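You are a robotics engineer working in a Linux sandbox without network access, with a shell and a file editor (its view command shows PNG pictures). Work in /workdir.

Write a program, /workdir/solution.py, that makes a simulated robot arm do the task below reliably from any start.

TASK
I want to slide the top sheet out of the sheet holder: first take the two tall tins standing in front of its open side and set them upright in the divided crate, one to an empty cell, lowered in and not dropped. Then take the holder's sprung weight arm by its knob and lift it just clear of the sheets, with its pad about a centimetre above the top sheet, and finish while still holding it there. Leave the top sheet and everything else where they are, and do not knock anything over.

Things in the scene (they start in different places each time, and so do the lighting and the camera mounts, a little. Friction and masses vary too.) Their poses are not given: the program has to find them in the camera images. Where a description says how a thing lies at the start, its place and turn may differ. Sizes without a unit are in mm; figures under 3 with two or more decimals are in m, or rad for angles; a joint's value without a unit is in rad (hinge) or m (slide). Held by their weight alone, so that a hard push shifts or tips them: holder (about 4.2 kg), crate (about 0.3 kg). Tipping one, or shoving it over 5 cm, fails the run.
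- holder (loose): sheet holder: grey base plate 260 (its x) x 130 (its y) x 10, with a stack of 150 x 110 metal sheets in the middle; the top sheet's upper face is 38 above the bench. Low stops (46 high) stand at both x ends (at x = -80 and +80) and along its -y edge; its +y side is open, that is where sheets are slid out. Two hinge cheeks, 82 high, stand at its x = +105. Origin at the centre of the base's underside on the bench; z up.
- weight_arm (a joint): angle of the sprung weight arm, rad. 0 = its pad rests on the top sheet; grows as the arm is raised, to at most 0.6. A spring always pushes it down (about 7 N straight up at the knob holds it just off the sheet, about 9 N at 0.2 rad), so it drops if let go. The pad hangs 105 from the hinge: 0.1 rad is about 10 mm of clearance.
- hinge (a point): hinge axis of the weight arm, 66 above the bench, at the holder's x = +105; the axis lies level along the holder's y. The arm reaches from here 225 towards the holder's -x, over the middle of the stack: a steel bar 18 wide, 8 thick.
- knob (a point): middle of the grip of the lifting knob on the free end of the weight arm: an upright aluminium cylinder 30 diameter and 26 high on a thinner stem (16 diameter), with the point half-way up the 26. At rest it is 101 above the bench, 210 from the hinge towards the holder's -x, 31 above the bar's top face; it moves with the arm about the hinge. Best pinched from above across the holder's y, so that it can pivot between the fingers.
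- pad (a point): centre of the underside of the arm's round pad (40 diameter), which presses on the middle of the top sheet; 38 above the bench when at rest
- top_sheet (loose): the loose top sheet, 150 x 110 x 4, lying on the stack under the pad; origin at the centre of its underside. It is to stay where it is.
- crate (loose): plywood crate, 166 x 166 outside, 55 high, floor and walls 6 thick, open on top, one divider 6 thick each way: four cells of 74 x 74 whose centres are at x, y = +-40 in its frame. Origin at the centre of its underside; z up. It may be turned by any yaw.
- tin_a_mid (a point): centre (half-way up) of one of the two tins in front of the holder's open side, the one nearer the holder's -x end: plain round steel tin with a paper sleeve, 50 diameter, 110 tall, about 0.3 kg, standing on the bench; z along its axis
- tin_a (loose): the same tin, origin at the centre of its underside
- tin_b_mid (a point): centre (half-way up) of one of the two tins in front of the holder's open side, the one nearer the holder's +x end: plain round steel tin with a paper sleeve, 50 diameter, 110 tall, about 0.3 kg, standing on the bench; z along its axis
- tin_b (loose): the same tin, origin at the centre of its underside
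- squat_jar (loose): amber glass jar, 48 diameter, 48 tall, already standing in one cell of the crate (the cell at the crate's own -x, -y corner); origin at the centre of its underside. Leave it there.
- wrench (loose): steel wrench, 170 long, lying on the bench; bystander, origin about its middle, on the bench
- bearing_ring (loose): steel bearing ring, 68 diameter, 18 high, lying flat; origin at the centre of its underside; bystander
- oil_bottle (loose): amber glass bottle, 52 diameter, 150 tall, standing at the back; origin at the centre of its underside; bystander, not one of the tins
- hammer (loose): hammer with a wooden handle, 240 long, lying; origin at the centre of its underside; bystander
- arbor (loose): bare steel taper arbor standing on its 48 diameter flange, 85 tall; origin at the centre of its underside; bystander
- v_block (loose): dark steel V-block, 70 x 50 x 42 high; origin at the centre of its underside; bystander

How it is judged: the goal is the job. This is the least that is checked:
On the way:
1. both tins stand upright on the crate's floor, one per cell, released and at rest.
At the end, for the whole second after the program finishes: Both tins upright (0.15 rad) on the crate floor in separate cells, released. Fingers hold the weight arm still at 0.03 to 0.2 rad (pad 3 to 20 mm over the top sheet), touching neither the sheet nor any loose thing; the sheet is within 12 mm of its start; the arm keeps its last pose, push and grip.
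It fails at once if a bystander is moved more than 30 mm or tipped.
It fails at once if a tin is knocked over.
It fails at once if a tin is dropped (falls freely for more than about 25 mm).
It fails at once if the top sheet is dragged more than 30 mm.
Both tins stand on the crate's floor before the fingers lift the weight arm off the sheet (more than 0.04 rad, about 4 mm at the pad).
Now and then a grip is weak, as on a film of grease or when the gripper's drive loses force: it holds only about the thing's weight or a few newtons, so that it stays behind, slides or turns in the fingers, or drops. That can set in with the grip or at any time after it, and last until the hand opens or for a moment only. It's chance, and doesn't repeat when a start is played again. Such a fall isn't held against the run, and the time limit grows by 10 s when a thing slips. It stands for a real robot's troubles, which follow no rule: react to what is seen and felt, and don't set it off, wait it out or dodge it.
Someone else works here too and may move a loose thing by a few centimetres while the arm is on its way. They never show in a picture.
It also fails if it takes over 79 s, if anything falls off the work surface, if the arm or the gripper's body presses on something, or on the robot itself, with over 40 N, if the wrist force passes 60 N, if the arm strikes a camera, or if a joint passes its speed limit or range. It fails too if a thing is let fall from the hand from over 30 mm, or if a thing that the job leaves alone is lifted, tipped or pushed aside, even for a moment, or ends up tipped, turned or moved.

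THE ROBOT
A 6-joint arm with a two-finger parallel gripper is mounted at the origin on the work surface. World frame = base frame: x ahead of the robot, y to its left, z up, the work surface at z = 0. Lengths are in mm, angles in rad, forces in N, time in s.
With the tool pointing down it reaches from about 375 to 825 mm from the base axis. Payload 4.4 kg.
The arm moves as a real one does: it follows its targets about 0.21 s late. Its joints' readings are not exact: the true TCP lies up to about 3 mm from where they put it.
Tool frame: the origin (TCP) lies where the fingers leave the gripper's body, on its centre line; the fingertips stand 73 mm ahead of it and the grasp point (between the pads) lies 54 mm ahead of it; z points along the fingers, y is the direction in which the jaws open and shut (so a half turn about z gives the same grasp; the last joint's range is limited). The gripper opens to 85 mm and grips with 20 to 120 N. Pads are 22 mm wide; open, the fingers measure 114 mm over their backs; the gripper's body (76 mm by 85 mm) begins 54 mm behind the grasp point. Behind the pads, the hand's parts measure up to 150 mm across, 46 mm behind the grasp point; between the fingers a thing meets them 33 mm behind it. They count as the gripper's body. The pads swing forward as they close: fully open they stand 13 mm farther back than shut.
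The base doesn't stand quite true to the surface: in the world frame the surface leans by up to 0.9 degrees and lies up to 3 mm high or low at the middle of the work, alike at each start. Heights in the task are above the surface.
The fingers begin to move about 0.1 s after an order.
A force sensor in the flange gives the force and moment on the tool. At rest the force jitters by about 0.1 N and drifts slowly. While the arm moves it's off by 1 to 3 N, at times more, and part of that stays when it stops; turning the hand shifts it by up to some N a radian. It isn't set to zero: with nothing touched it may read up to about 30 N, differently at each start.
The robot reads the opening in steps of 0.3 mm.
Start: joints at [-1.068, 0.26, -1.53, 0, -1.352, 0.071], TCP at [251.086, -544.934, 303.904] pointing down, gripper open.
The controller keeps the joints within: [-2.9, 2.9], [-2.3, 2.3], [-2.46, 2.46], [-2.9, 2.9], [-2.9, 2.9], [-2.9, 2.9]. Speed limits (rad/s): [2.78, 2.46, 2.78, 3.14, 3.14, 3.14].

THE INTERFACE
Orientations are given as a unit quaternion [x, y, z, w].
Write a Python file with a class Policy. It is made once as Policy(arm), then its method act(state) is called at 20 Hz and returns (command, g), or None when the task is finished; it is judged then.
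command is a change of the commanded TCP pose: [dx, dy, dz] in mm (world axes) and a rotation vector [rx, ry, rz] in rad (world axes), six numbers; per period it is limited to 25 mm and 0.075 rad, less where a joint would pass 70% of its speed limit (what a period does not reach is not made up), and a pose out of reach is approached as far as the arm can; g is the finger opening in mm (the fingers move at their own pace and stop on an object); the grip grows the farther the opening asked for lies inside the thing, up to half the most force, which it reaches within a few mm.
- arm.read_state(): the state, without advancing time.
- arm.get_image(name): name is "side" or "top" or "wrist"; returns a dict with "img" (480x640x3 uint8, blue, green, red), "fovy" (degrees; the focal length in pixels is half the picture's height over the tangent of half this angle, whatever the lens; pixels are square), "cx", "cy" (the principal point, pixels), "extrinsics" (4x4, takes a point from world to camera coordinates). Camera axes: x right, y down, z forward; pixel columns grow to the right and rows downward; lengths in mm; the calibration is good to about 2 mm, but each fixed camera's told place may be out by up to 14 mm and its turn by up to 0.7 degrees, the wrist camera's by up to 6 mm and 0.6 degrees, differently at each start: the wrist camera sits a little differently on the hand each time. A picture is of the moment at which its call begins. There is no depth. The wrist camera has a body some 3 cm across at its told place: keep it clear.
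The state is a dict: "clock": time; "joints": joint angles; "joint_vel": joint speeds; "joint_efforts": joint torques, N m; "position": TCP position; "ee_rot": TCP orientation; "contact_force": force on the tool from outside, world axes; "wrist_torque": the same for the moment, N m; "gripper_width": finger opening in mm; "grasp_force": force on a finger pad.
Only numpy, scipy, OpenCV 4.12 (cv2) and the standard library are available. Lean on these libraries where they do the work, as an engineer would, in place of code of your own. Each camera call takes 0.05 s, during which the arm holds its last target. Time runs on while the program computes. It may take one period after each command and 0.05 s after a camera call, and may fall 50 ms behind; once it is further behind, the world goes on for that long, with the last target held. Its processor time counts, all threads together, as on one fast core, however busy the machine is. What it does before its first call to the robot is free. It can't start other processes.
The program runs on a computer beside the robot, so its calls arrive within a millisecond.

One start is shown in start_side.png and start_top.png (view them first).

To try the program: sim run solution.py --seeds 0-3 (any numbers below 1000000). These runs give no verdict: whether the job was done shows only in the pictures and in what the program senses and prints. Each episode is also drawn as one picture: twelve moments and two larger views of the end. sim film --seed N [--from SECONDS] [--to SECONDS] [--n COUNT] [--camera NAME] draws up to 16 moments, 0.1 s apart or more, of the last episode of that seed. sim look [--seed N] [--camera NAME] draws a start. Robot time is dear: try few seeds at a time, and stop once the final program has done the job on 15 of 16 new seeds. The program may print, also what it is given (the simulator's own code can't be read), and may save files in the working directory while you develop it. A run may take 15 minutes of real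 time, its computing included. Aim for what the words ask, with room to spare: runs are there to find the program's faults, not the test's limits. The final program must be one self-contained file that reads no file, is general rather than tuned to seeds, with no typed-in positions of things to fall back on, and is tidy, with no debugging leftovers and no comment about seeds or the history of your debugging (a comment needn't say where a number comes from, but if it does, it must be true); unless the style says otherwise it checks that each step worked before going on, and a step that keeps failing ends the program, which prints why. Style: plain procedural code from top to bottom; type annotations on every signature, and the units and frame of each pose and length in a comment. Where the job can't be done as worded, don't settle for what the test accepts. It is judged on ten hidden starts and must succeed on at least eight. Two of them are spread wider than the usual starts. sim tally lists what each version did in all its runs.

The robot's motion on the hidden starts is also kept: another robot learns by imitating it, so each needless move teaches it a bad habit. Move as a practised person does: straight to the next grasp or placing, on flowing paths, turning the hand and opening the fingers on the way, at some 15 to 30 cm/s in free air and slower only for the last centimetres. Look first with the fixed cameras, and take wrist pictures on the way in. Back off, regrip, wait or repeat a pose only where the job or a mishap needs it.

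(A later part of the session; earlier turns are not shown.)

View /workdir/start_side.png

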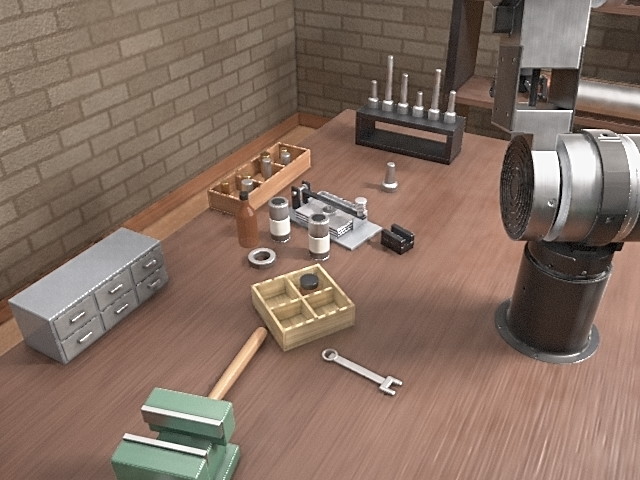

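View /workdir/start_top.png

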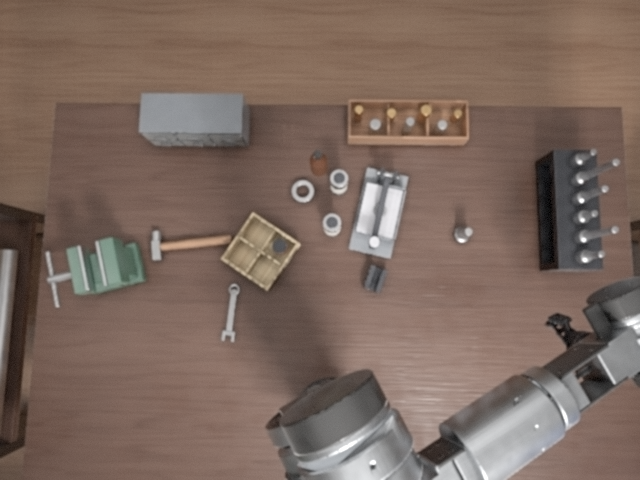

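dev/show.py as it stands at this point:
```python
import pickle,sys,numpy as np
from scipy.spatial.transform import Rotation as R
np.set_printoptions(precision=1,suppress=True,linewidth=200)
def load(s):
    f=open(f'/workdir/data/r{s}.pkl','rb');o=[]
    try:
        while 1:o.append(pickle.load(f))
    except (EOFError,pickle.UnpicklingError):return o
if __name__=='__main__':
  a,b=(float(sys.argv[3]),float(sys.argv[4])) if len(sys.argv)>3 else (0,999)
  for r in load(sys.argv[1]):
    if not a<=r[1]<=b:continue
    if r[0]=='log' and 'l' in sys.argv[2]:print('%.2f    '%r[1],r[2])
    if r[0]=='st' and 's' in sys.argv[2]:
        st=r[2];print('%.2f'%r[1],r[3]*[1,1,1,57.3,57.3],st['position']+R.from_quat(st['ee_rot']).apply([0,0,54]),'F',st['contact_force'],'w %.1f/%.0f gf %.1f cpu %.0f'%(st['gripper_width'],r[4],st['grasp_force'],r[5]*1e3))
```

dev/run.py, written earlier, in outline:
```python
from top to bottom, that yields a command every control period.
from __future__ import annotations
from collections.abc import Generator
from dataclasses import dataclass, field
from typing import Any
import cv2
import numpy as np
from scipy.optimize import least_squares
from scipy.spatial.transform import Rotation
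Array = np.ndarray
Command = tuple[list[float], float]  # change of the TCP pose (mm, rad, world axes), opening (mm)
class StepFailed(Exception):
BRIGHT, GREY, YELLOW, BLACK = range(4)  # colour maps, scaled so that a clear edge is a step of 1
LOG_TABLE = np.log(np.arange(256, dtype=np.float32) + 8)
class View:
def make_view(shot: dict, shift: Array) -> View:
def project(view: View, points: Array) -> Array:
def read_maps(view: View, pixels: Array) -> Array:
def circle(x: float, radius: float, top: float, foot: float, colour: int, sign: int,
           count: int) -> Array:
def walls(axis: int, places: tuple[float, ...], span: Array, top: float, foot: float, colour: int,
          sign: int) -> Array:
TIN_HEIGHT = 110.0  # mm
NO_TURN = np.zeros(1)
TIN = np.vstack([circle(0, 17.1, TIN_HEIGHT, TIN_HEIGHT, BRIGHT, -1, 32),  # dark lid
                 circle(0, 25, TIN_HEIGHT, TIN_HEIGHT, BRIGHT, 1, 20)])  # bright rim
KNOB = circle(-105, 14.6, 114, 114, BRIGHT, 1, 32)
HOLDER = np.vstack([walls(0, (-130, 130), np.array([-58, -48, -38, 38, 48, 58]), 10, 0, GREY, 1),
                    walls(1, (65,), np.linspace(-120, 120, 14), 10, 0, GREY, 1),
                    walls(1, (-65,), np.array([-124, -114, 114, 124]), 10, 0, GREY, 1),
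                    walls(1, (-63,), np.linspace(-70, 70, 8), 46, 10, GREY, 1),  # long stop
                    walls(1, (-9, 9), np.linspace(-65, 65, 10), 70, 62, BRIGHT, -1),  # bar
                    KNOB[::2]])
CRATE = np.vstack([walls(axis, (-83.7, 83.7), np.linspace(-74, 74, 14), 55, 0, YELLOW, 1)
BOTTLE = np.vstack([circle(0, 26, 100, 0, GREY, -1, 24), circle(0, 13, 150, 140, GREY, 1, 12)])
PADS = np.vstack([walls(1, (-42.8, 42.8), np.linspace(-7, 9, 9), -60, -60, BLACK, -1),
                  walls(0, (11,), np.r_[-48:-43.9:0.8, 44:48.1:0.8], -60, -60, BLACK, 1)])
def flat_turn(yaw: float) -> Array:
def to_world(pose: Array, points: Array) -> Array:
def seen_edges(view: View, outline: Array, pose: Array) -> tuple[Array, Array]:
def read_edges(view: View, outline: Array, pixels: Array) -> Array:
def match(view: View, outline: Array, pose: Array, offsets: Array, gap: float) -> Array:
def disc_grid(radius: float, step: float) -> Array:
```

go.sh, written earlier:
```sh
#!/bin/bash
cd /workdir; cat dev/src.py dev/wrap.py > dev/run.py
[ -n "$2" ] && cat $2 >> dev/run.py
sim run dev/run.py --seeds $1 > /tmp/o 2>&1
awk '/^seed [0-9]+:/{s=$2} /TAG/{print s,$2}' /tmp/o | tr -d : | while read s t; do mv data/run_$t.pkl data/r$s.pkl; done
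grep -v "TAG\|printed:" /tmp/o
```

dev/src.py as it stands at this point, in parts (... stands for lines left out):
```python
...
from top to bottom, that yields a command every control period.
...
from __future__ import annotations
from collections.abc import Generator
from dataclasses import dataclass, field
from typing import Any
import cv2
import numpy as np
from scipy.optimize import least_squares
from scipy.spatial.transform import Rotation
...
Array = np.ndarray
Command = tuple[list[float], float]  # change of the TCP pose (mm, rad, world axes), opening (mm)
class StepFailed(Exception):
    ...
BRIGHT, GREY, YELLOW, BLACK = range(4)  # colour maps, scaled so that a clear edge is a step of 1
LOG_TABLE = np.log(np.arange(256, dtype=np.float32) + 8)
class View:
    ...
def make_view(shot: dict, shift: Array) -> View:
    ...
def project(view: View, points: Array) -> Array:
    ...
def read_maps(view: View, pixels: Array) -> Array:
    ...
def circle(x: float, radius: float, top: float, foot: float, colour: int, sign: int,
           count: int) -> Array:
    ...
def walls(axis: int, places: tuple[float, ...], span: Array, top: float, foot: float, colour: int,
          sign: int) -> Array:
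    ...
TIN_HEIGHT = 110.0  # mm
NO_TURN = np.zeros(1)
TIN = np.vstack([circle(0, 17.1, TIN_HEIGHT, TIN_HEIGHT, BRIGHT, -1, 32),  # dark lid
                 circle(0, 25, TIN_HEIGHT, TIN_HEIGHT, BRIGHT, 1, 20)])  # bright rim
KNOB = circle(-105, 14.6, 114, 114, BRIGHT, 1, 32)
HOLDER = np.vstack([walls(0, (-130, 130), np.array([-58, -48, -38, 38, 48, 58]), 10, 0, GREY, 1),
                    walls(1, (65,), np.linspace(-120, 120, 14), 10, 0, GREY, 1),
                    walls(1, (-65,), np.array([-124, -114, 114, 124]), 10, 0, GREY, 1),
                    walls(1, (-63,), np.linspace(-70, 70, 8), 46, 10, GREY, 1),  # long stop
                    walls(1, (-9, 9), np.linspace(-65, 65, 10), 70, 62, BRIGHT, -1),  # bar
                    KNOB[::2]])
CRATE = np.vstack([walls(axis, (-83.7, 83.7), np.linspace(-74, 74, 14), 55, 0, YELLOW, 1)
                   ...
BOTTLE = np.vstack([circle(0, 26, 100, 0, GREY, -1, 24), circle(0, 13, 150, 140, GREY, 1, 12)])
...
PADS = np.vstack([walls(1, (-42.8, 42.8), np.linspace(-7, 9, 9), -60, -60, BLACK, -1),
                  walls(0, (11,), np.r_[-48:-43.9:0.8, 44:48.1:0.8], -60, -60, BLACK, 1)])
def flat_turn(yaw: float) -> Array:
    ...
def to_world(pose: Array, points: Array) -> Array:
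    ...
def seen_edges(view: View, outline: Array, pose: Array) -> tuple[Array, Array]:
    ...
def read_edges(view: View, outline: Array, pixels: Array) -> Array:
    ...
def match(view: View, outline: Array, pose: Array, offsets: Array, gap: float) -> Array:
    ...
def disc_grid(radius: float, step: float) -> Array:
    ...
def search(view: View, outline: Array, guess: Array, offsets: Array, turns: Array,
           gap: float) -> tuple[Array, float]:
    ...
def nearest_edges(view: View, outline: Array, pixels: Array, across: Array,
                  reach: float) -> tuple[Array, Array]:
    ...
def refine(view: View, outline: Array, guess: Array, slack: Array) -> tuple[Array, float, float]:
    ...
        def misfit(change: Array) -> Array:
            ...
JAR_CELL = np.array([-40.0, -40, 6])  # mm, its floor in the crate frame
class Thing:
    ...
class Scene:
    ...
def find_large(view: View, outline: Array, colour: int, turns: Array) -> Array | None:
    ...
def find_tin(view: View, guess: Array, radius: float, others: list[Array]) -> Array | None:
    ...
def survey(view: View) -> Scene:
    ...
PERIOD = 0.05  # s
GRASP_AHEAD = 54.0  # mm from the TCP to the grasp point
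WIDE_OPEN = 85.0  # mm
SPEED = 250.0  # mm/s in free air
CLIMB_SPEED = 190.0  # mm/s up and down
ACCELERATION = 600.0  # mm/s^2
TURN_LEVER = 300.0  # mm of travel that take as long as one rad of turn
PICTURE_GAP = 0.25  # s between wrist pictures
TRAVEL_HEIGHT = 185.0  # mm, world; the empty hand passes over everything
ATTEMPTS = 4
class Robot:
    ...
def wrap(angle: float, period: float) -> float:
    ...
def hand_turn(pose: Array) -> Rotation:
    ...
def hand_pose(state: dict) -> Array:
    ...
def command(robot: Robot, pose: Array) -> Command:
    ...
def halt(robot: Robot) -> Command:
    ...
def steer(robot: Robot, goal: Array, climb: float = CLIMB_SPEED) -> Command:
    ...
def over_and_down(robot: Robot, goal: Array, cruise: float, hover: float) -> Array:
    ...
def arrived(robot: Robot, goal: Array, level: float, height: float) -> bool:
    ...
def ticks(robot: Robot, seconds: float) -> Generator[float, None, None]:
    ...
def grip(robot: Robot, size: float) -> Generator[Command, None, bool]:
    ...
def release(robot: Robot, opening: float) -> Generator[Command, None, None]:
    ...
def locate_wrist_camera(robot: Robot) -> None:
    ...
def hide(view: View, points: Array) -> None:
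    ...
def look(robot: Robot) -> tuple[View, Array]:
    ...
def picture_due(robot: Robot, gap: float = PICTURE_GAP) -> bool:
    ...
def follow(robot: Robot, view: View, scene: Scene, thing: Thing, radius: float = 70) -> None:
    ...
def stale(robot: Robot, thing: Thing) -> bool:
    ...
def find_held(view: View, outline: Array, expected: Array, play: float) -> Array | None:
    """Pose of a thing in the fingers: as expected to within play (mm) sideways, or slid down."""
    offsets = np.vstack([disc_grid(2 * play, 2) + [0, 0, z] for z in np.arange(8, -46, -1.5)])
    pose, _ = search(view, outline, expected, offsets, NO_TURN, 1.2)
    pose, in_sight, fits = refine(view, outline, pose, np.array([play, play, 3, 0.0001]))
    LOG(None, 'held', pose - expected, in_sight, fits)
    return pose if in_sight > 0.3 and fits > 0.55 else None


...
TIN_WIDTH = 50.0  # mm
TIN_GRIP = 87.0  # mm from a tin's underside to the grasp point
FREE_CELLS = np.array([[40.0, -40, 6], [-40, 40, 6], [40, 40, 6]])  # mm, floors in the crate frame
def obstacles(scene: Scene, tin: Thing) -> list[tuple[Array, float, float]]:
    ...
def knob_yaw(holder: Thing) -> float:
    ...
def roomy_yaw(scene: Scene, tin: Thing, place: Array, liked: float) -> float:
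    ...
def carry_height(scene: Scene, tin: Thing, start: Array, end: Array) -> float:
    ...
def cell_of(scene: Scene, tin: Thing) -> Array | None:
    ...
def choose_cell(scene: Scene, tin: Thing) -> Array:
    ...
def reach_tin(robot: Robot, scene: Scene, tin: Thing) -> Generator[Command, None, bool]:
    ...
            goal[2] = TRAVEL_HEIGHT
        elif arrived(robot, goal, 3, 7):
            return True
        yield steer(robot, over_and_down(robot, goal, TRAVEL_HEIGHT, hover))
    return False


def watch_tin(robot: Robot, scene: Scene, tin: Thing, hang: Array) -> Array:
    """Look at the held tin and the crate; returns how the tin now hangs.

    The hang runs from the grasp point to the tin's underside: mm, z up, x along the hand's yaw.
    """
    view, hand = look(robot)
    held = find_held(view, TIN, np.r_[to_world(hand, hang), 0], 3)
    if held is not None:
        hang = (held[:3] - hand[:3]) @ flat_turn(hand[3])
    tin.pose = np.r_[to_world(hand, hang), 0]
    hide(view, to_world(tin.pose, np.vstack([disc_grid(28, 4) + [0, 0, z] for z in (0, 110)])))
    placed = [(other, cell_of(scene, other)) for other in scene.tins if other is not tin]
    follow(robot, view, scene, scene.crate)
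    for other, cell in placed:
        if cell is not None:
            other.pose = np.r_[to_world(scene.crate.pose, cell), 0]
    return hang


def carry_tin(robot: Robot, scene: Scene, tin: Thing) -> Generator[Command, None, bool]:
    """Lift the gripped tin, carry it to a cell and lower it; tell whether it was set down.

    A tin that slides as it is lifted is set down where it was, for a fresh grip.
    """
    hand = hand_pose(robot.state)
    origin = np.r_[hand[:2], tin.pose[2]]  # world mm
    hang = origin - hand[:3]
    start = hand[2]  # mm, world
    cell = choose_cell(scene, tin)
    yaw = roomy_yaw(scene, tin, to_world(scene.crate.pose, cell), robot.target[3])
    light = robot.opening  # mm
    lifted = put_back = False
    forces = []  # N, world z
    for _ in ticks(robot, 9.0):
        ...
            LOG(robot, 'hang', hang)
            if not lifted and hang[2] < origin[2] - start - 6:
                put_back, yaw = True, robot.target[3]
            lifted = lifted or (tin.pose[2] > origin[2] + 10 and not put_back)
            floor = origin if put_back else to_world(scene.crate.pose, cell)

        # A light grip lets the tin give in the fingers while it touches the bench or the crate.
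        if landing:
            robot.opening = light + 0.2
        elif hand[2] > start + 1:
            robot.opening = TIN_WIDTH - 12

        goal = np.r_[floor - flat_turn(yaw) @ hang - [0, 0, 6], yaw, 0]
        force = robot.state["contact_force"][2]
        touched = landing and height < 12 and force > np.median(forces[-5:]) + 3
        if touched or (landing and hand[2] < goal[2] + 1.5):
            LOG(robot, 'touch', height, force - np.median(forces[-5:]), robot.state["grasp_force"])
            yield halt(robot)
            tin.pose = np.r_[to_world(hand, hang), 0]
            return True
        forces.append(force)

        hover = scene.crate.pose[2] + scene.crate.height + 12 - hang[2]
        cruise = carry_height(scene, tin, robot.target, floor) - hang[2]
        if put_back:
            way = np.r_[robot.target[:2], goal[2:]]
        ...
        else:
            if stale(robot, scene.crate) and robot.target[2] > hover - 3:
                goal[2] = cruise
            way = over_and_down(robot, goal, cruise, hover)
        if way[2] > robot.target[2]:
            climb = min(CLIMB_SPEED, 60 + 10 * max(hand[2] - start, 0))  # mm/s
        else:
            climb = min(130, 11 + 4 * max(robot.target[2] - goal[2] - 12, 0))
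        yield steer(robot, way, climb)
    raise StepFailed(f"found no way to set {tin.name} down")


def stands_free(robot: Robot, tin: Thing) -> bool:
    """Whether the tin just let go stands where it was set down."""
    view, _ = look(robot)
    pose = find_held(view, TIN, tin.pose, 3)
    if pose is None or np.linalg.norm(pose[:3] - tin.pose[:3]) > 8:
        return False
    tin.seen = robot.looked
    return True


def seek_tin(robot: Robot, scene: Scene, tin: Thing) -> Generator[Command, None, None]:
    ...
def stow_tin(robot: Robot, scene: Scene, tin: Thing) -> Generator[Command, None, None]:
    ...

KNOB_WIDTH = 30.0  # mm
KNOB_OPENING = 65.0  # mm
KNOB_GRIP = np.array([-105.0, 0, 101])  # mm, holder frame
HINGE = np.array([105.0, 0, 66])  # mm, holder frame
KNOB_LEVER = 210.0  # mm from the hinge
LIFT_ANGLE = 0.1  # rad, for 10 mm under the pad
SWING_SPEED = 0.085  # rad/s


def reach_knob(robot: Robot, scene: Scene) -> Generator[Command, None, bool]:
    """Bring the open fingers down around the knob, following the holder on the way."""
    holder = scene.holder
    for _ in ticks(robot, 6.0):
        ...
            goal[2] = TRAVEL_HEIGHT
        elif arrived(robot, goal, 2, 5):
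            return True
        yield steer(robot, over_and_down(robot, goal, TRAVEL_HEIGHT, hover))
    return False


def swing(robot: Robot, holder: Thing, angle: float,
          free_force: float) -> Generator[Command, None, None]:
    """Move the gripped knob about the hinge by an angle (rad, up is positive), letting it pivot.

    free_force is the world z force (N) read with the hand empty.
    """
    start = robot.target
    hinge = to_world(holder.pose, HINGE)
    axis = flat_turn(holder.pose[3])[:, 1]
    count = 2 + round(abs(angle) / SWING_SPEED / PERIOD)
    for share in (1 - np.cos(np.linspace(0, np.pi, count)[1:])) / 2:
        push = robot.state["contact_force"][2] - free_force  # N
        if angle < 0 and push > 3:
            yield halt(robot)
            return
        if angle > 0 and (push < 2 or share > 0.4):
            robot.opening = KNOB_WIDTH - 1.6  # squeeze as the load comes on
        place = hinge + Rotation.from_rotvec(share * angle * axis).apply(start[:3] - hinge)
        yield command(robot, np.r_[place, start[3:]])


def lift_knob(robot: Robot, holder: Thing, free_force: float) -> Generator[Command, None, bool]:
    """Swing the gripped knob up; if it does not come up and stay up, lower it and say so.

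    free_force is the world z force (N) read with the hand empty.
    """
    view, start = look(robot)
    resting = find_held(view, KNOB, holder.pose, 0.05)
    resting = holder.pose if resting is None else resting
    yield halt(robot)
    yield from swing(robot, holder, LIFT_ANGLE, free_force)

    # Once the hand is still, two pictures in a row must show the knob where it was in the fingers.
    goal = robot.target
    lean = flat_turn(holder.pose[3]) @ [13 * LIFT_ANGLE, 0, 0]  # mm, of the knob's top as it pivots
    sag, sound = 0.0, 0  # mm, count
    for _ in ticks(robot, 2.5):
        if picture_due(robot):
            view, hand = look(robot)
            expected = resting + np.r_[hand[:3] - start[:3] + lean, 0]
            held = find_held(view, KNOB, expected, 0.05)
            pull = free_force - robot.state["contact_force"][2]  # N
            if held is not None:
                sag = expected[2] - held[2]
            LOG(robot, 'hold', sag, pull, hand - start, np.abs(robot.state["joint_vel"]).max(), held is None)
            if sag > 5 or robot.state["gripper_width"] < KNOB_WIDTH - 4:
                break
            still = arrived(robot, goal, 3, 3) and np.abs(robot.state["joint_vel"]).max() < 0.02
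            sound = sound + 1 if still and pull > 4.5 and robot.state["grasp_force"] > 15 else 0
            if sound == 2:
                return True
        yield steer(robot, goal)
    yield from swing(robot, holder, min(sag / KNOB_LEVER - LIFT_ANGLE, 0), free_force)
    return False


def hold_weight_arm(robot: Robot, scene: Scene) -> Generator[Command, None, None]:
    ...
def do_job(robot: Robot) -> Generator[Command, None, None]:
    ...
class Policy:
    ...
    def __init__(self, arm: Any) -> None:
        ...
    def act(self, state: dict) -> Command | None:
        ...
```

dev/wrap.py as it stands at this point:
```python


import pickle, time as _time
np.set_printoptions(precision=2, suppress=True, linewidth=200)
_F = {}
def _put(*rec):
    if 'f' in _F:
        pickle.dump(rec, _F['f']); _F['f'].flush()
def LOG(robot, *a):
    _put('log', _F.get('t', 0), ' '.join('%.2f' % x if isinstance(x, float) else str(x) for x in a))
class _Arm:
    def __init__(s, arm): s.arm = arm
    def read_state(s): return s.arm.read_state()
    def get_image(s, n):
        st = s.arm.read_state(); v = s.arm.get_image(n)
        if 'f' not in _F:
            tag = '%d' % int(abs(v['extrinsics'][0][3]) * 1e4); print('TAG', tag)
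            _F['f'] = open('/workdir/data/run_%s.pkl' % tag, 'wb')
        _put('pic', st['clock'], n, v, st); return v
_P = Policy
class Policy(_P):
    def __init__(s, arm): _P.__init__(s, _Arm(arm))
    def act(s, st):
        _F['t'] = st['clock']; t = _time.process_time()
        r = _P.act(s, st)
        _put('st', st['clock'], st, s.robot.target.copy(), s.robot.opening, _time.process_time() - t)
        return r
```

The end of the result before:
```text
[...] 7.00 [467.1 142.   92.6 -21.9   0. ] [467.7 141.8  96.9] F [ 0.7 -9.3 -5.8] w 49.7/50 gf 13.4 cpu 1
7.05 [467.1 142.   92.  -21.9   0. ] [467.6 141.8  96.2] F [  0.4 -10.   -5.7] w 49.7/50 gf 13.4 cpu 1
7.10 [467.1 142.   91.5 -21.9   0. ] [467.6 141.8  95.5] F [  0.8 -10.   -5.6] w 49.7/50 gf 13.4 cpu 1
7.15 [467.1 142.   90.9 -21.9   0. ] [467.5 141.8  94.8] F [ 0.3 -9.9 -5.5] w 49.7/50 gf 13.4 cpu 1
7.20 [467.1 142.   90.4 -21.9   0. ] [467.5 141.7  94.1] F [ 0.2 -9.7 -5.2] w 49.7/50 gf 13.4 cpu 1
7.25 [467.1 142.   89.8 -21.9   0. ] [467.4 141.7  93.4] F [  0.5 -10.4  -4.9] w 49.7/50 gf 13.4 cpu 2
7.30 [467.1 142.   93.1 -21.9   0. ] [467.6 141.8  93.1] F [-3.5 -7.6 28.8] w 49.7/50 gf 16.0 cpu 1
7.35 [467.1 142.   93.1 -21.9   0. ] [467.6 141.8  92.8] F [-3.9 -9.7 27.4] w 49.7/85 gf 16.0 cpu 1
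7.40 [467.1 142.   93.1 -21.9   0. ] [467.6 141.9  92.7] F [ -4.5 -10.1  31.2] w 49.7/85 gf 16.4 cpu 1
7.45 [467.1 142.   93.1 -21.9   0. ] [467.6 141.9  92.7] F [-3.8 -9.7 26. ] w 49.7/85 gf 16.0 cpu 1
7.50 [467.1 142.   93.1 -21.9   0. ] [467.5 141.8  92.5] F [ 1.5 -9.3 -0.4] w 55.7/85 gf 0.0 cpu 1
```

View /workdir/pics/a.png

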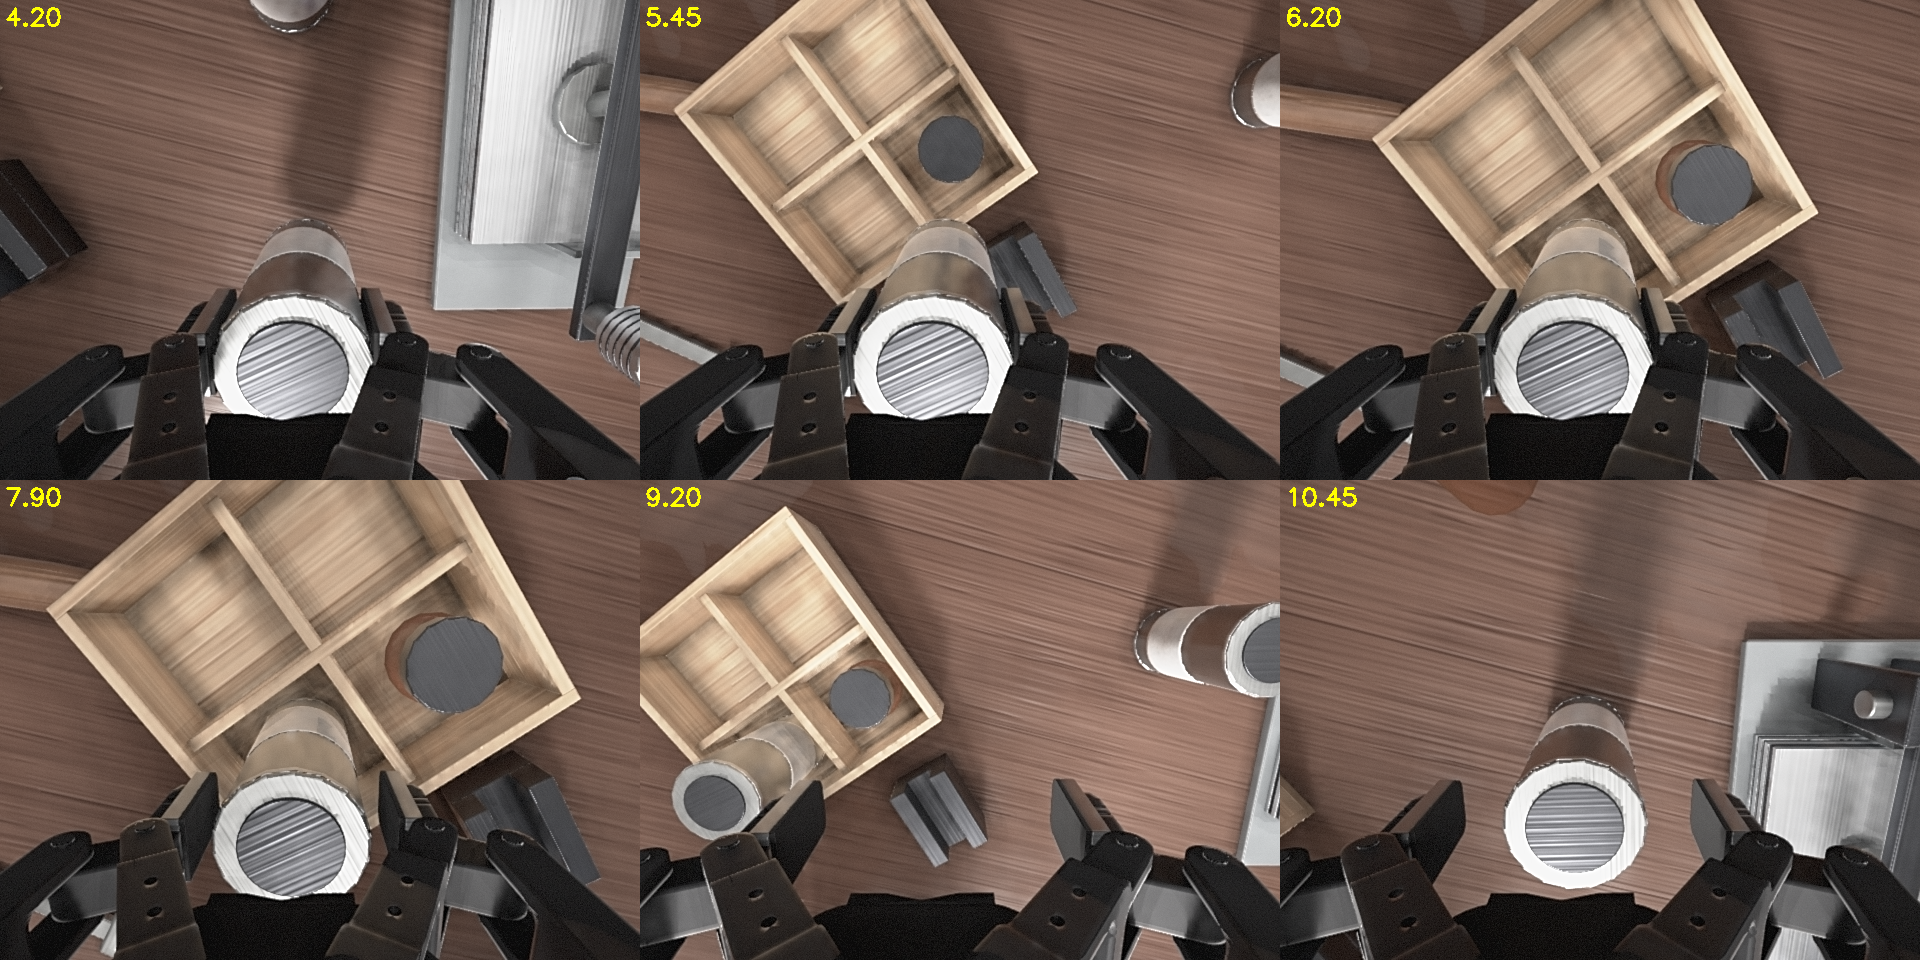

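```bash
cd /workdir; cat > dev/kin.py <<'E'
import sys;sys.path.insert(0,'dev')
from show import *
from scipy.optimize import least_squares
D={s:[r for r in load(s) if r[0]=='st'] for s in (4,5,6,7,8,9)}
S=[r for s in D for r in D[s]][::5]
Q=np.array([r[2]['joints'] for r in S]);P=np.array([r[2]['position'] for r in S])
def fk(p,q):
    a=q[...,1];b=q[...,1]-q[...,2]
    return np.stack([p[0]+p[2]*np.sin(a)+p[3]*np.sin(b)+p[4]*np.cos(b),p[1]+p[2]*np.cos(a)+p[3]*np.cos(b)-p[4]*np.sin(b)],-1)
f=least_squares(lambda p:(fk(p,Q)-np.c_[np.hypot(P[:,0],P[:,1]),P[:,2]]).ravel(),[0,0,400,400,0]);print(f.x,f.fun.std())
for s in (8,5):
  k=[i for i,r in enumerate(D[s]) if r[2]['gripper_width']<31][0]
  for r in D[s][k-14:k+50:2]:
    c=r[3];q=r[2]['joints'];tgt=[np.hypot(c[0],c[1]),c[2]+54]
    g=least_squares(lambda x:fk(f.x,np.array([0,*x]))-tgt,q[1:3]).x
    a=least_squares(lambda x:fk(f.x,np.array([0,*x]))-[np.hypot(*r[2]['position'][:2]),r[2]['position'][2]],q[1:3]).x
    print('%.2f'%r[1],'cmd',g*1e3,'q',q[[1,2,4]]*1e3,'err',(g-a)*1e3,'tau',r[2]['joint_efforts'][[1,2,4]],r[2]['contact_force'])
  print('J',np.array([(fk(f.x,q+np.eye(6)[j]*1e-3)-fk(f.x,q))*1e3 for j in (1,2)]))
E
python3 dev/kin.py
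```

```text
[  2.7  61.5 372.1 516.8   4.8] 1.2012473878592913
16.73 cmd [  227.6 -1860.6] q [  175.6 -1837.  -1124.3] err [ 50.3 -25.7] tau [ 4.6 -7.   7.4] [5.3 2.4 7.6]
16.88 cmd [  241.  -1867.7] q [  210.1 -1847.8 -1082. ] err [ 30.5 -20.4] tau [-50.9   3.    6.3] [5.8 2.2 5.9]
16.98 cmd [  243.8 -1868.6] q [  226.4 -1857.8 -1061.6] err [20.7 -7. ] tau [-52.6  11.1   6.7] [4.8 1.8 6.2]
17.12 cmd [  243.2 -1871.7] q [  238.2 -1866.3 -1040.3] err [ 7.1 -2.9] tau [-43.5  12.    6.4] [5.6 2.9 6.6]
17.23 cmd [  243.2 -1871.7] q [  240.  -1867.9 -1033.3] err [ 2.8 -4.4] tau [-30.4   4.8   6.4] [4.9 2.  6.8]
17.32 cmd [  243.2 -1871.7] q [  240.  -1869.6 -1029.7] err [ 1.4 -4.4] tau [-25.7   5.5   6.5] [5.3 1.8 6.4]
17.43 cmd [  240.8 -1870.9] q [  239.9 -1870.9 -1028.2] err [-1.2 -2.5] tau [-20.8   7.    6.5] [5.4 1.7 6.5]
17.52 cmd [  240.2 -1870.7] q [  240.  -1871.5 -1028.1] err [-1.4 -1.3] tau [-25.5   7.5   5.7] [-1.1 12.5 13.4]
17.68 cmd [  240.3 -1870.7] q [  239.9 -1871.4 -1028. ] err [-1.5 -1.6] tau [-33.2   9.4   3.4] [ 3.5  3.5 12.8]
17.77 cmd [  239.5 -1870.1] q [  240.  -1871.4 -1028. ] err [-2.2 -1. ] tau [-34.7   9.8   2.7] [ 3.5  3.3 12.9]
17.88 cmd [  238. -1869.] q [  239.9 -1871.4 -1028. ] err [-3.7  0.1] tau [-38.2  11.2   1.8] [ 3.5  3.3 12.8]
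17.98 cmd [  236.  -1867.4] q [  239.9 -1871.4 -1028. ] err [-5.8  1.7] tau [-46.   14.6   0. ] [ 3.4  3.1 12.8]
18.07 cmd [  233.5 -1865.4] q [  239.9 -1871.4 -1028. ] err [-8.2  3.8] tau [-58.4  20.4  -3.2] [ 3.7  3.2 12.5]
18.18 cmd [  230.8 -1863. ] q [  240.  -1871.4 -1028. ] err [-10.9   6.1] tau [-74.6  28.5  -7.2] [ 5.   3.2 12.8]
18.27 cmd [  228.1 -1860.4] q [  239.8 -1871.4 -1030.3] err [-12.   10.5] tau [-92.8  40.7  -9.8] [15.   4.   5.2]
18.38 cmd [  225.5 -1857.8] q [  238.5 -1871.5 -1035.7] err [-10.3  16.9] tau [-95.1  52.6  -9. ] [12.6  2.3 -2.3]
18.48 cmd [  223.2 -1855.3] q [  236.3 -1871.4 -1040.4] err [-8.6 21.4] tau [-91.9  64.8  -9.4] [13.   1.3 -3.2]
18.57 cmd [  221.3 -1853. ] q [  233.7 -1869.7 -1045.9] err [-6.9 23.1] tau [-88.6  62.8  -8.6] [11.9  4.4 -4.1]
18.68 cmd [  220.  -1851.3] q [  231.2 -1866.9 -1051.6] err [-5.4 22.4] tau [-87.4  61.3  -7.6] [ 9.7  4.9 -5.4]
18.77 cmd [  219.1 -1850.2] q [  229.1 -1864.5 -1056.2] err [-4.  21.3] tau [-87.7  62.1  -7.3] [ 7.9  5.1 -5.1]
18.88 cmd [  218.8 -1849.8] q [  227.6 -1862.7 -1059.7] err [-2.6 20. ] tau [-88.   62.4  -7.3] [ 8.6  6.5 -5.7]
19.02 cmd [  218.8 -1849.8] q [  226.2 -1860.8 -1063.2] err [-1.  18.3] tau [-87.7  62.2  -7. ] [ 8.5  5.8 -6. ]
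19.12 cmd [  218.8 -1849.8] q [  225.8 -1860.3 -1064.2] err [-0.5 18. ] tau [-88.4  62.6  -7. ] [ 8.1  6.  -5.6]
19.27 cmd [  218.8 -1849.8] q [  225.8 -1860.  -1064.6] err [-0.4 17.9] tau [-89.6  62.9  -7.2] [ 8.8  6.  -6. ]
19.38 cmd [  218.8 -1849.8] q [  225.7 -1860.  -1064.6] err [-0.4 17.8] tau [-89.7  62.9  -7.2] [ 9.2  6.3 -5.9]
19.52 cmd [  218.8 -1849.8] q [  225.7 -1860.  -1064.7] err [-0.3 17.8] tau [-89.8  62.9  -7.2] [ 9.   6.3 -5.7]
19.62 cmd [  218.8 -1849.8] q [  225.7 -1860.  -1064.7] err [-0.3 17.8] tau [-89.8  62.9  -7.2] [ 9.   6.6 -5.6]
19.77 cmd [  218.8 -1849.8] q [  225.7 -1859.9 -1064.7] err [-0.4 17.6] tau [-89.8  62.9  -7.2] [ 9.1  6.2 -5.9]
19.88 cmd [  218.8 -1849.8] q [  225.8 -1860.  -1064.7] err [-0.3 17.9] tau [-89.8  62.9  -7.2] [ 8.8  6.5 -6. ]
20.02 cmd [  218.8 -1849.8] q [  225.8 -1859.9 -1064.8] err [-0.3 17.8] tau [-89.8  62.9  -7.2] [ 8.9  6.2 -6. ]
20.12 cmd [  218.8 -1849.8] q [  225.8 -1860.  -1064.8] err [-0.3 17.9] tau [-89.8  62.9  -7.2] [ 8.9  6.4 -6. ]
20.27 cmd [  218.8 -1849.8] q [  225.8 -1860.  -1064.7] err [-0.3 17.8] tau [-89.8  62.9  -7.2] [ 8.5  6.5 -5.8]
J [[ 103.7 -530.7]
 [ 258.4  447.5]]
18.40 cmd [  213.  -1878.5] q [  165. -1851. -1121.] err [ 46.4 -29.4] tau [-11.6 -11.9   7.4] [  0.7 -10.4  -0.5]
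18.55 cmd [  225.2 -1886.2] q [  197.3 -1869.4 -1078.4] err [ 31.3 -13. ] tau [-52.7  14.2   6.4] [ 1.6 -9.5 -3. ]
18.65 cmd [  227.9 -1887.1] q [  211.3 -1878.2 -1057.9] err [21.1 -3.8] tau [-47.1  11.6   6.7] [  0.2 -10.1  -1.9]
18.80 cmd [  228.  -1889.1] q [  221.4 -1884.7 -1036.9] err [ 7.6 -3.3] tau [-35.3   9.2   6.4] [ 0.5 -9.9 -1.6]
18.90 cmd [  228.  -1889.1] q [  223.4 -1886.5 -1030.3] err [ 3.6 -3.9] tau [-24.5   5.6   6.4] [ 0.9 -9.6 -1.3]
19.00 cmd [  228.  -1889.1] q [  223.6 -1888.1 -1026.9] err [ 2.2 -3.6] tau [-14.1   6.3   6.5] [ 0.5 -9.7 -1.4]
19.10 cmd [  225.4 -1888.2] q [  223.7 -1889.1 -1025.4] err [-0.8 -2.1] tau [-10.3   6.7   6.5] [ 0.5 -9.8 -1.4]
19.20 cmd [  224.8 -1888. ] q [  224.2 -1889.4 -1025.2] err [-1.6 -1.3] tau [-17.7   7.2   5.6] [ -3.2 -17.1   3. ]
19.35 cmd [  225.1 -1888.1] q [  224.3 -1889.4 -1025.2] err [-1.3 -1.2] tau [-24.9   9.4   3. ] [-0.4 -8.6  7.5]
19.45 cmd [  224.4 -1887.4] q [  224.2 -1889.3 -1025.2] err [-2.  -0.7] tau [-25.5   9.8   2.4] [-0.7 -8.4  7.6]
19.55 cmd [  223.1 -1886.1] q [  224.2 -1889.3 -1025.2] err [-3.3  0.6] tau [-28.3  11.3   1.6] [-0.6 -8.9  7.5]
19.65 cmd [  221.2 -1884.2] q [  224.3 -1889.3 -1025.2] err [-5.2  2.5] tau [-35.1  15.3  -0.2] [-0.8 -8.7  7.4]
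19.75 cmd [  219.1 -1881.7] q [  224.3 -1889.3 -1025.2] err [-7.3  5. ] tau [-46.1  22.1  -3.4] [-0.4 -8.8  7.7]
19.85 cmd [  216.8 -1878.9] q [  224.2 -1889.3 -1025.3] err [-9.5  7.9] tau [-60.3  31.7  -7.5] [ 0.6 -9.2  6.9]
19.95 cmd [  214.5 -1875.7] q [  224.2 -1889.3 -1026.4] err [-11.1  11.8] tau [-76.6  43.8 -10.9] [ 10.8 -13.9   2.5]
20.05 cmd [  212.3 -1872.5] q [  224.1 -1889.1 -1031.2] err [-9.9 18.7] tau [-86.7  55.2 -10.1] [  8.8 -13.2  -1.8]
20.15 cmd [  210.5 -1869.5] q [  223.1 -1888.3 -1037.6] err [-7.5 24.8] tau [-92.   63.1  -8.7] [  6.5 -11.6 -10.1]
20.25 cmd [  209.  -1866.8] q [  221.4 -1885.6 -1042.7] err [-6.6 25.5] tau [-90.3  61.6  -8.7] [  6.1 -12.  -10.9]
20.35 cmd [  207.9 -1864.7] q [  219.4 -1882.3 -1048.4] err [-5.4 24.7] tau [-93.4  65.   -8.6] [  6.1 -12.7 -12.6]
20.45 cmd [  207.2 -1863.4] q [  217.2 -1878.4 -1054.9] err [-3.4 22.6] tau [-96.1  66.9  -7.9] [  4.9 -11.9 -13.3]
20.55 cmd [  207.  -1862.9] q [  214.1 -1873.4 -1062.9] err [-0.5 18.1] tau [-95.6  66.7  -4.8] [ -3.5  -9.2 -11.3]
20.70 cmd [  207.  -1862.9] q [  209.2 -1867.7 -1068.4] err [1.  8.5] tau [-77.1  62.4  -4.2] [ -4.7  -8.3 -11.3]
20.80 cmd [  207.  -1862.9] q [  208.  -1867.  -1069.1] err [1.4 6.8] tau [-80.5  65.6  -4.4] [ -4.4  -8.3 -11. ]
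20.95 cmd [  207.  -1862.9] q [  208.  -1866.6 -1069.7] err [1.6 6.5] tau [-88.5  70.8  -5.1] [ -2.7  -9.1 -11.6]
21.05 cmd [  207.  -1862.9] q [  208.  -1864.9 -1071.3] err [1.5 4.8] tau [-91.6  65.7  -3.8] [ -5.1  -5.9 -10.5]
J [[ 110.9 -527.6]
 [ 252.7  450.8]]
```

```bash
cd /workdir; python3 - <<'E'
s=open('dev/src.py').read()
def rep(a,b):
    global s
    assert s.count(a)==1,(s.count(a),a)
    s=s.replace(a,b)
rep('''    """Pose of a thing in the fingers: as expected to within play (mm) sideways, or slid down."""
    offsets = np.vstack([disc_grid(2 * play, 2) + [0, 0, z] for z in np.arange(8, -46, -1.5)])
    pose, _ = search(view, outline, expected, offsets, NO_TURN, 1.2)
''','''    """Pose of a thing in the fingers: as expected to within play (mm) sideways, or slid down."""
    offsets = np.outer(np.arange(8, -46, -0.5), [0, 0, 1])
    pose, _ = search(view, outline, expected, offsets, NO_TURN, 1.0)
''')
a=s.index("def watch_tin");b=s.index("    hide(view, to_world(tin.pose")
s=s[:a]+'''def watch_tin(robot: Robot, scene: Scene, tin: Thing, hang: Array) -> Array:
    """Look at the held tin and the crate; returns the hang, lengthened if the tin has slid.

    The hang runs from the grasp point to the tin's underside: mm, z up, x along the hand's yaw.
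    """
    view, hand = look(robot)
    held = find_held(view, TIN, np.r_[to_world(hand, hang), 0], 0.3)
    if held is not None and abs(held[2] - hand[2] - hang[2]) > 4:
        hang = np.r_[hang[:2], held[2] - hand[2]]
    tin.pose = np.r_[to_world(hand, hang), 0]
'''+s[b:]
rep('''    origin = np.r_[hand[:2], tin.pose[2]]  # world mm
    hang = origin - hand[:3]
''','''    hang = (tin.pose[:3] - hand[:3]) @ flat_turn(hand[3]) * [1, 0, 1]  # the jaws have centred it
    origin = to_world(hand, hang)  # world mm
''')
rep("find_held(view, TIN, tin.pose, 3)","find_held(view, TIN, tin.pose, 1)")
rep('''        if landing:
            robot.opening = light + 0.2
''','''        if landing and height < 18:
            robot.opening = light + 0.28
''')
rep("min(130, 11 + 4 * max","min(130, 16 + 4 * max")
a=s.index("def swing(");b=s.index("def lift_knob")
s=s[:a]+'''def swung(holder: Thing, start: Array, angle: float) -> Array:
    """A hand pose moved about the hinge by an angle (rad, up is positive); the knob pivots in it."""
    hinge = to_world(holder.pose, HINGE)
    turn = Rotation.from_rotvec(angle * flat_turn(holder.pose[3])[:, 1])
    return np.r_[hinge + turn.apply(start[:3] - hinge), start[3:]]


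def raise_knob(robot: Robot, holder: Thing, free_force: float) -> Generator[Command, None, None]:
    """Swing the gripped knob up by the lift angle; free_force is world z force (N), hand empty."""
    start = np.r_[hand_pose(robot.state)[:3], robot.target[3:]]
    top = swung(holder, start, LIFT_ANGLE)
    # Friction holds the joints back, the elbow most. Leading them keeps the hand on the arc, so
    # that it does not drag the holder towards the base.
    lead = np.r_[4.5 * start[:2] / np.linalg.norm(start[:2]), 9, 0, 0]  # mm, world
    for gone in ticks(robot, 2.5):
        rest = top[2] - hand_pose(robot.state)[2]  # mm
        if gone > LIFT_TIME and rest < 2:
            break
        if gone > 0.3 or robot.state["contact_force"][2] < free_force + 2:
            robot.opening = KNOB_WIDTH - 1.6  # squeeze as the load comes on
        share = (1 - np.cos(np.pi * min(gone / LIFT_TIME, 1))) / 2
        leading = np.clip(min((gone + PERIOD) / 0.2, (rest - 1) / 9), 0, 1)
        yield command(robot, swung(holder, start, share * LIFT_ANGLE) + leading * lead)
    yield command(robot, top)


def lower_knob(robot: Robot, holder: Thing, angle: float,
               free_force: float) -> Generator[Command, None, None]:
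    """Swing the knob down by an angle (rad), or until world z force passes free_force (N)."""
    start = robot.target
    for gone in ticks(robot, angle / LIFT_ANGLE * LIFT_TIME):
        if robot.state["contact_force"][2] > free_force + 3:
            break
        yield command(robot, swung(holder, start, -LIFT_ANGLE * (gone + PERIOD) / LIFT_TIME))


'''+s[b:]
rep('''    yield halt(robot)
    yield from swing(robot, holder, LIFT_ANGLE, free_force)
''','''    yield from raise_knob(robot, holder, free_force)
''')
rep("yield from swing(robot, holder, min(sag / KNOB_LEVER - LIFT_ANGLE, 0), free_force)","yield from lower_knob(robot, holder, LIFT_ANGLE - max(sag, 0) / KNOB_LEVER, free_force)")
rep("SWING_SPEED = 0.085  # rad/s","LIFT_TIME = 1.0  # s")
rep("still = arrived(robot, goal, 3, 3) and","still = arrived(robot, goal, 6, 5) and")
rep("            if sound == 2:\n","            if sound == 2:\n                LOG(robot, 'hold shift', refine(view, HOLDER[:30], holder.pose, np.array([5,5,.1,.05]))[0] - before)\n")
rep("    resting = holder.pose if resting is None else resting\n","    resting = holder.pose if resting is None else resting\n    before = refine(view, HOLDER[:30], holder.pose, np.array([5,5,.1,.05]))[0]  # LOG\n")
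open('dev/src.py','w').write(s)
s=open('dev/wrap.py').read()
s=s.replace('''        pickle.dump(rec, _F['f']); _F['f'].flush()
''','''        pickle.dump(rec, _F['f']); _F['f'].flush()
        if _F['f'].tell() > 4e7:
            _F['n'] += 1; _F['f'] = open('/workdir/data/run_%s.%02d' % (_F['tag'], _F['n']), 'wb')
''').replace("_F['f'] = open('/workdir/data/run_%s.pkl' % tag, 'wb')","_F['f'] = open('/workdir/data/run_%s.00' % tag, 'wb'); _F['tag'] = tag; _F['n'] = 0")
open('dev/wrap.py','w').write(s)
E
sed -i 's|mv data/run_$t.pkl data/r$s.pkl|cat data/run_$t.* > data/r$s.pkl; rm data/run_$t.*|' dev/go.sh; df -h . | tail -1
cat > dev/t8.py <<'E'
import sys;sys.path.insert(0,'dev')
from run import *
import run
from show import load
np.set_printoptions(precision=1,suppress=True,linewidth=250)
class A:
    def __init__(s,v):s.v=v
    def read_state(s):return s.v[4]
    def get_image(s,n):return s.v[3]
for s in range(10):
    ps=[r for r in load(s) if r[0]=='pic']
    r=Robot(A(ps[1]),None,np.zeros(5));locate_wrist_camera(r);o=[]
    for p in ps:
        if 48<p[4]['gripper_width']<50:
            r.arm=A(p);v,h=look(r);q=find_held(v,TIN,np.r_[h[:3]-[0,0,87],0],.3);o.append(np.nan if q is None else q[2]-h[2]+87)
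    print(s,np.array(o))
E
cat dev/src.py dev/wrap.py > dev/run.py; python3 dev/t8.py
```

```text
/dev/vda        252G  3.2G   78G   4% /
0 [ 0.1  0.  -0.1  0.1 -0.3 -0.2 -0.3 -0.5 -0.5 -0.4 -0.5 -0.4  0.2 -0.2 -0.7 -0.7 -0.9 -1.  -1.  -0.9 -1.  -1.1 -1.  -0.9 -1.1 -1.  -1.1 -1.2 -1.1]
1 [-0.4 -0.3 -0.6 -0.6 -0.8 -0.8 -0.9 -1.  -0.8 -0.8 -0.8 -0.9 -0.5 -0.4 -0.5 -0.6 -0.7 -0.8 -0.7 -0.4 -0.6 -0.7]
2 [-0.  -0.1 -0.7 -1.  -1.  -0.3 -0.   0.  -0.3 -0.5 -0.3 -1.3 -1.3 -1.2 -2.2 -2.1 -1.6 -0.6 -0.3 -0.3 -0.1]
3 [-0.7 -0.7 -0.9 -0.8 -1.1 -1.  -0.9 -0.6 -0.6 -1.  -0.4 -0.5 -0.6 -0.6 -1.4 -1.4 -1.6 -1.5 -1.6 -1.4 -1.4 -1.6 -1.6 -1.7 -1.7 -1.7]
4 [ 0.  -0.3 -0.1 -0.1 -0.4 -0.4 -0.4 -0.4 -0.5 -0.3 -0.5 -0.   0.  -0.2 -1.7 -1.8 -1.7 -2.1 -2.2 -1.6 -1.7 -1.8 -1.7 -1.8 -1.7 -1.8 -1.7]
5 [ 0.8  0.6  0.6  0.5  0.5  0.4  0.2 -0.1 -0.1 -0.1 -0.2 -0.2  0.5  0.4  0.4  0.5  0.1 -0.1 -0.2 -0.  -0.2 -0.2 -0.3 -0.2 -0.1  0.3  0.3  0.3]
6 [-1.2 -1.2 -1.1 -1.  -1.  -0.6 -0.9 -0.8 -0.7 -0.7 -0.7 -0.6 -0.8 -0.8 -0.8 -0.8 -0.8 -0.8 -1.1 -1.2 -0.9 -0.7 -0.7 -0.9 -0.8 -0.7]
7 [ 0.5  0.5  0.6  0.4  0.1 -0.1  0.2  0.1  0.  -0.2 -0.2 -0.3 -0.2 -0.8 -1.1  5.6  5.8  5.7  5.2  5.5  8.7  5.4  5.2  5.3  8.5  5.3  6.3]
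8 [ 0.   0.   0.2  0.3 -0.1 -0.2 -0.2 -0.3 -0.3 -0.2 -0.2 -0.2 -0.4 -0.4 -0.5 -0.4 -0.7 -0.7 -0.8 -0.7 -0.7 -0.6 -0.6 -0.6]
9 [-0.  -0.1 -0.2 -0.2 -0.4 -0.2 -0.3 -0.2 -0.2 -0.3 -0.3 -0.1 -0.3 -0.3 -0.3 -0.2 -0.3 -0.4 -0.4 -0.5 -0.4 -0.5 -0.5 -0.4 -0.4]
```

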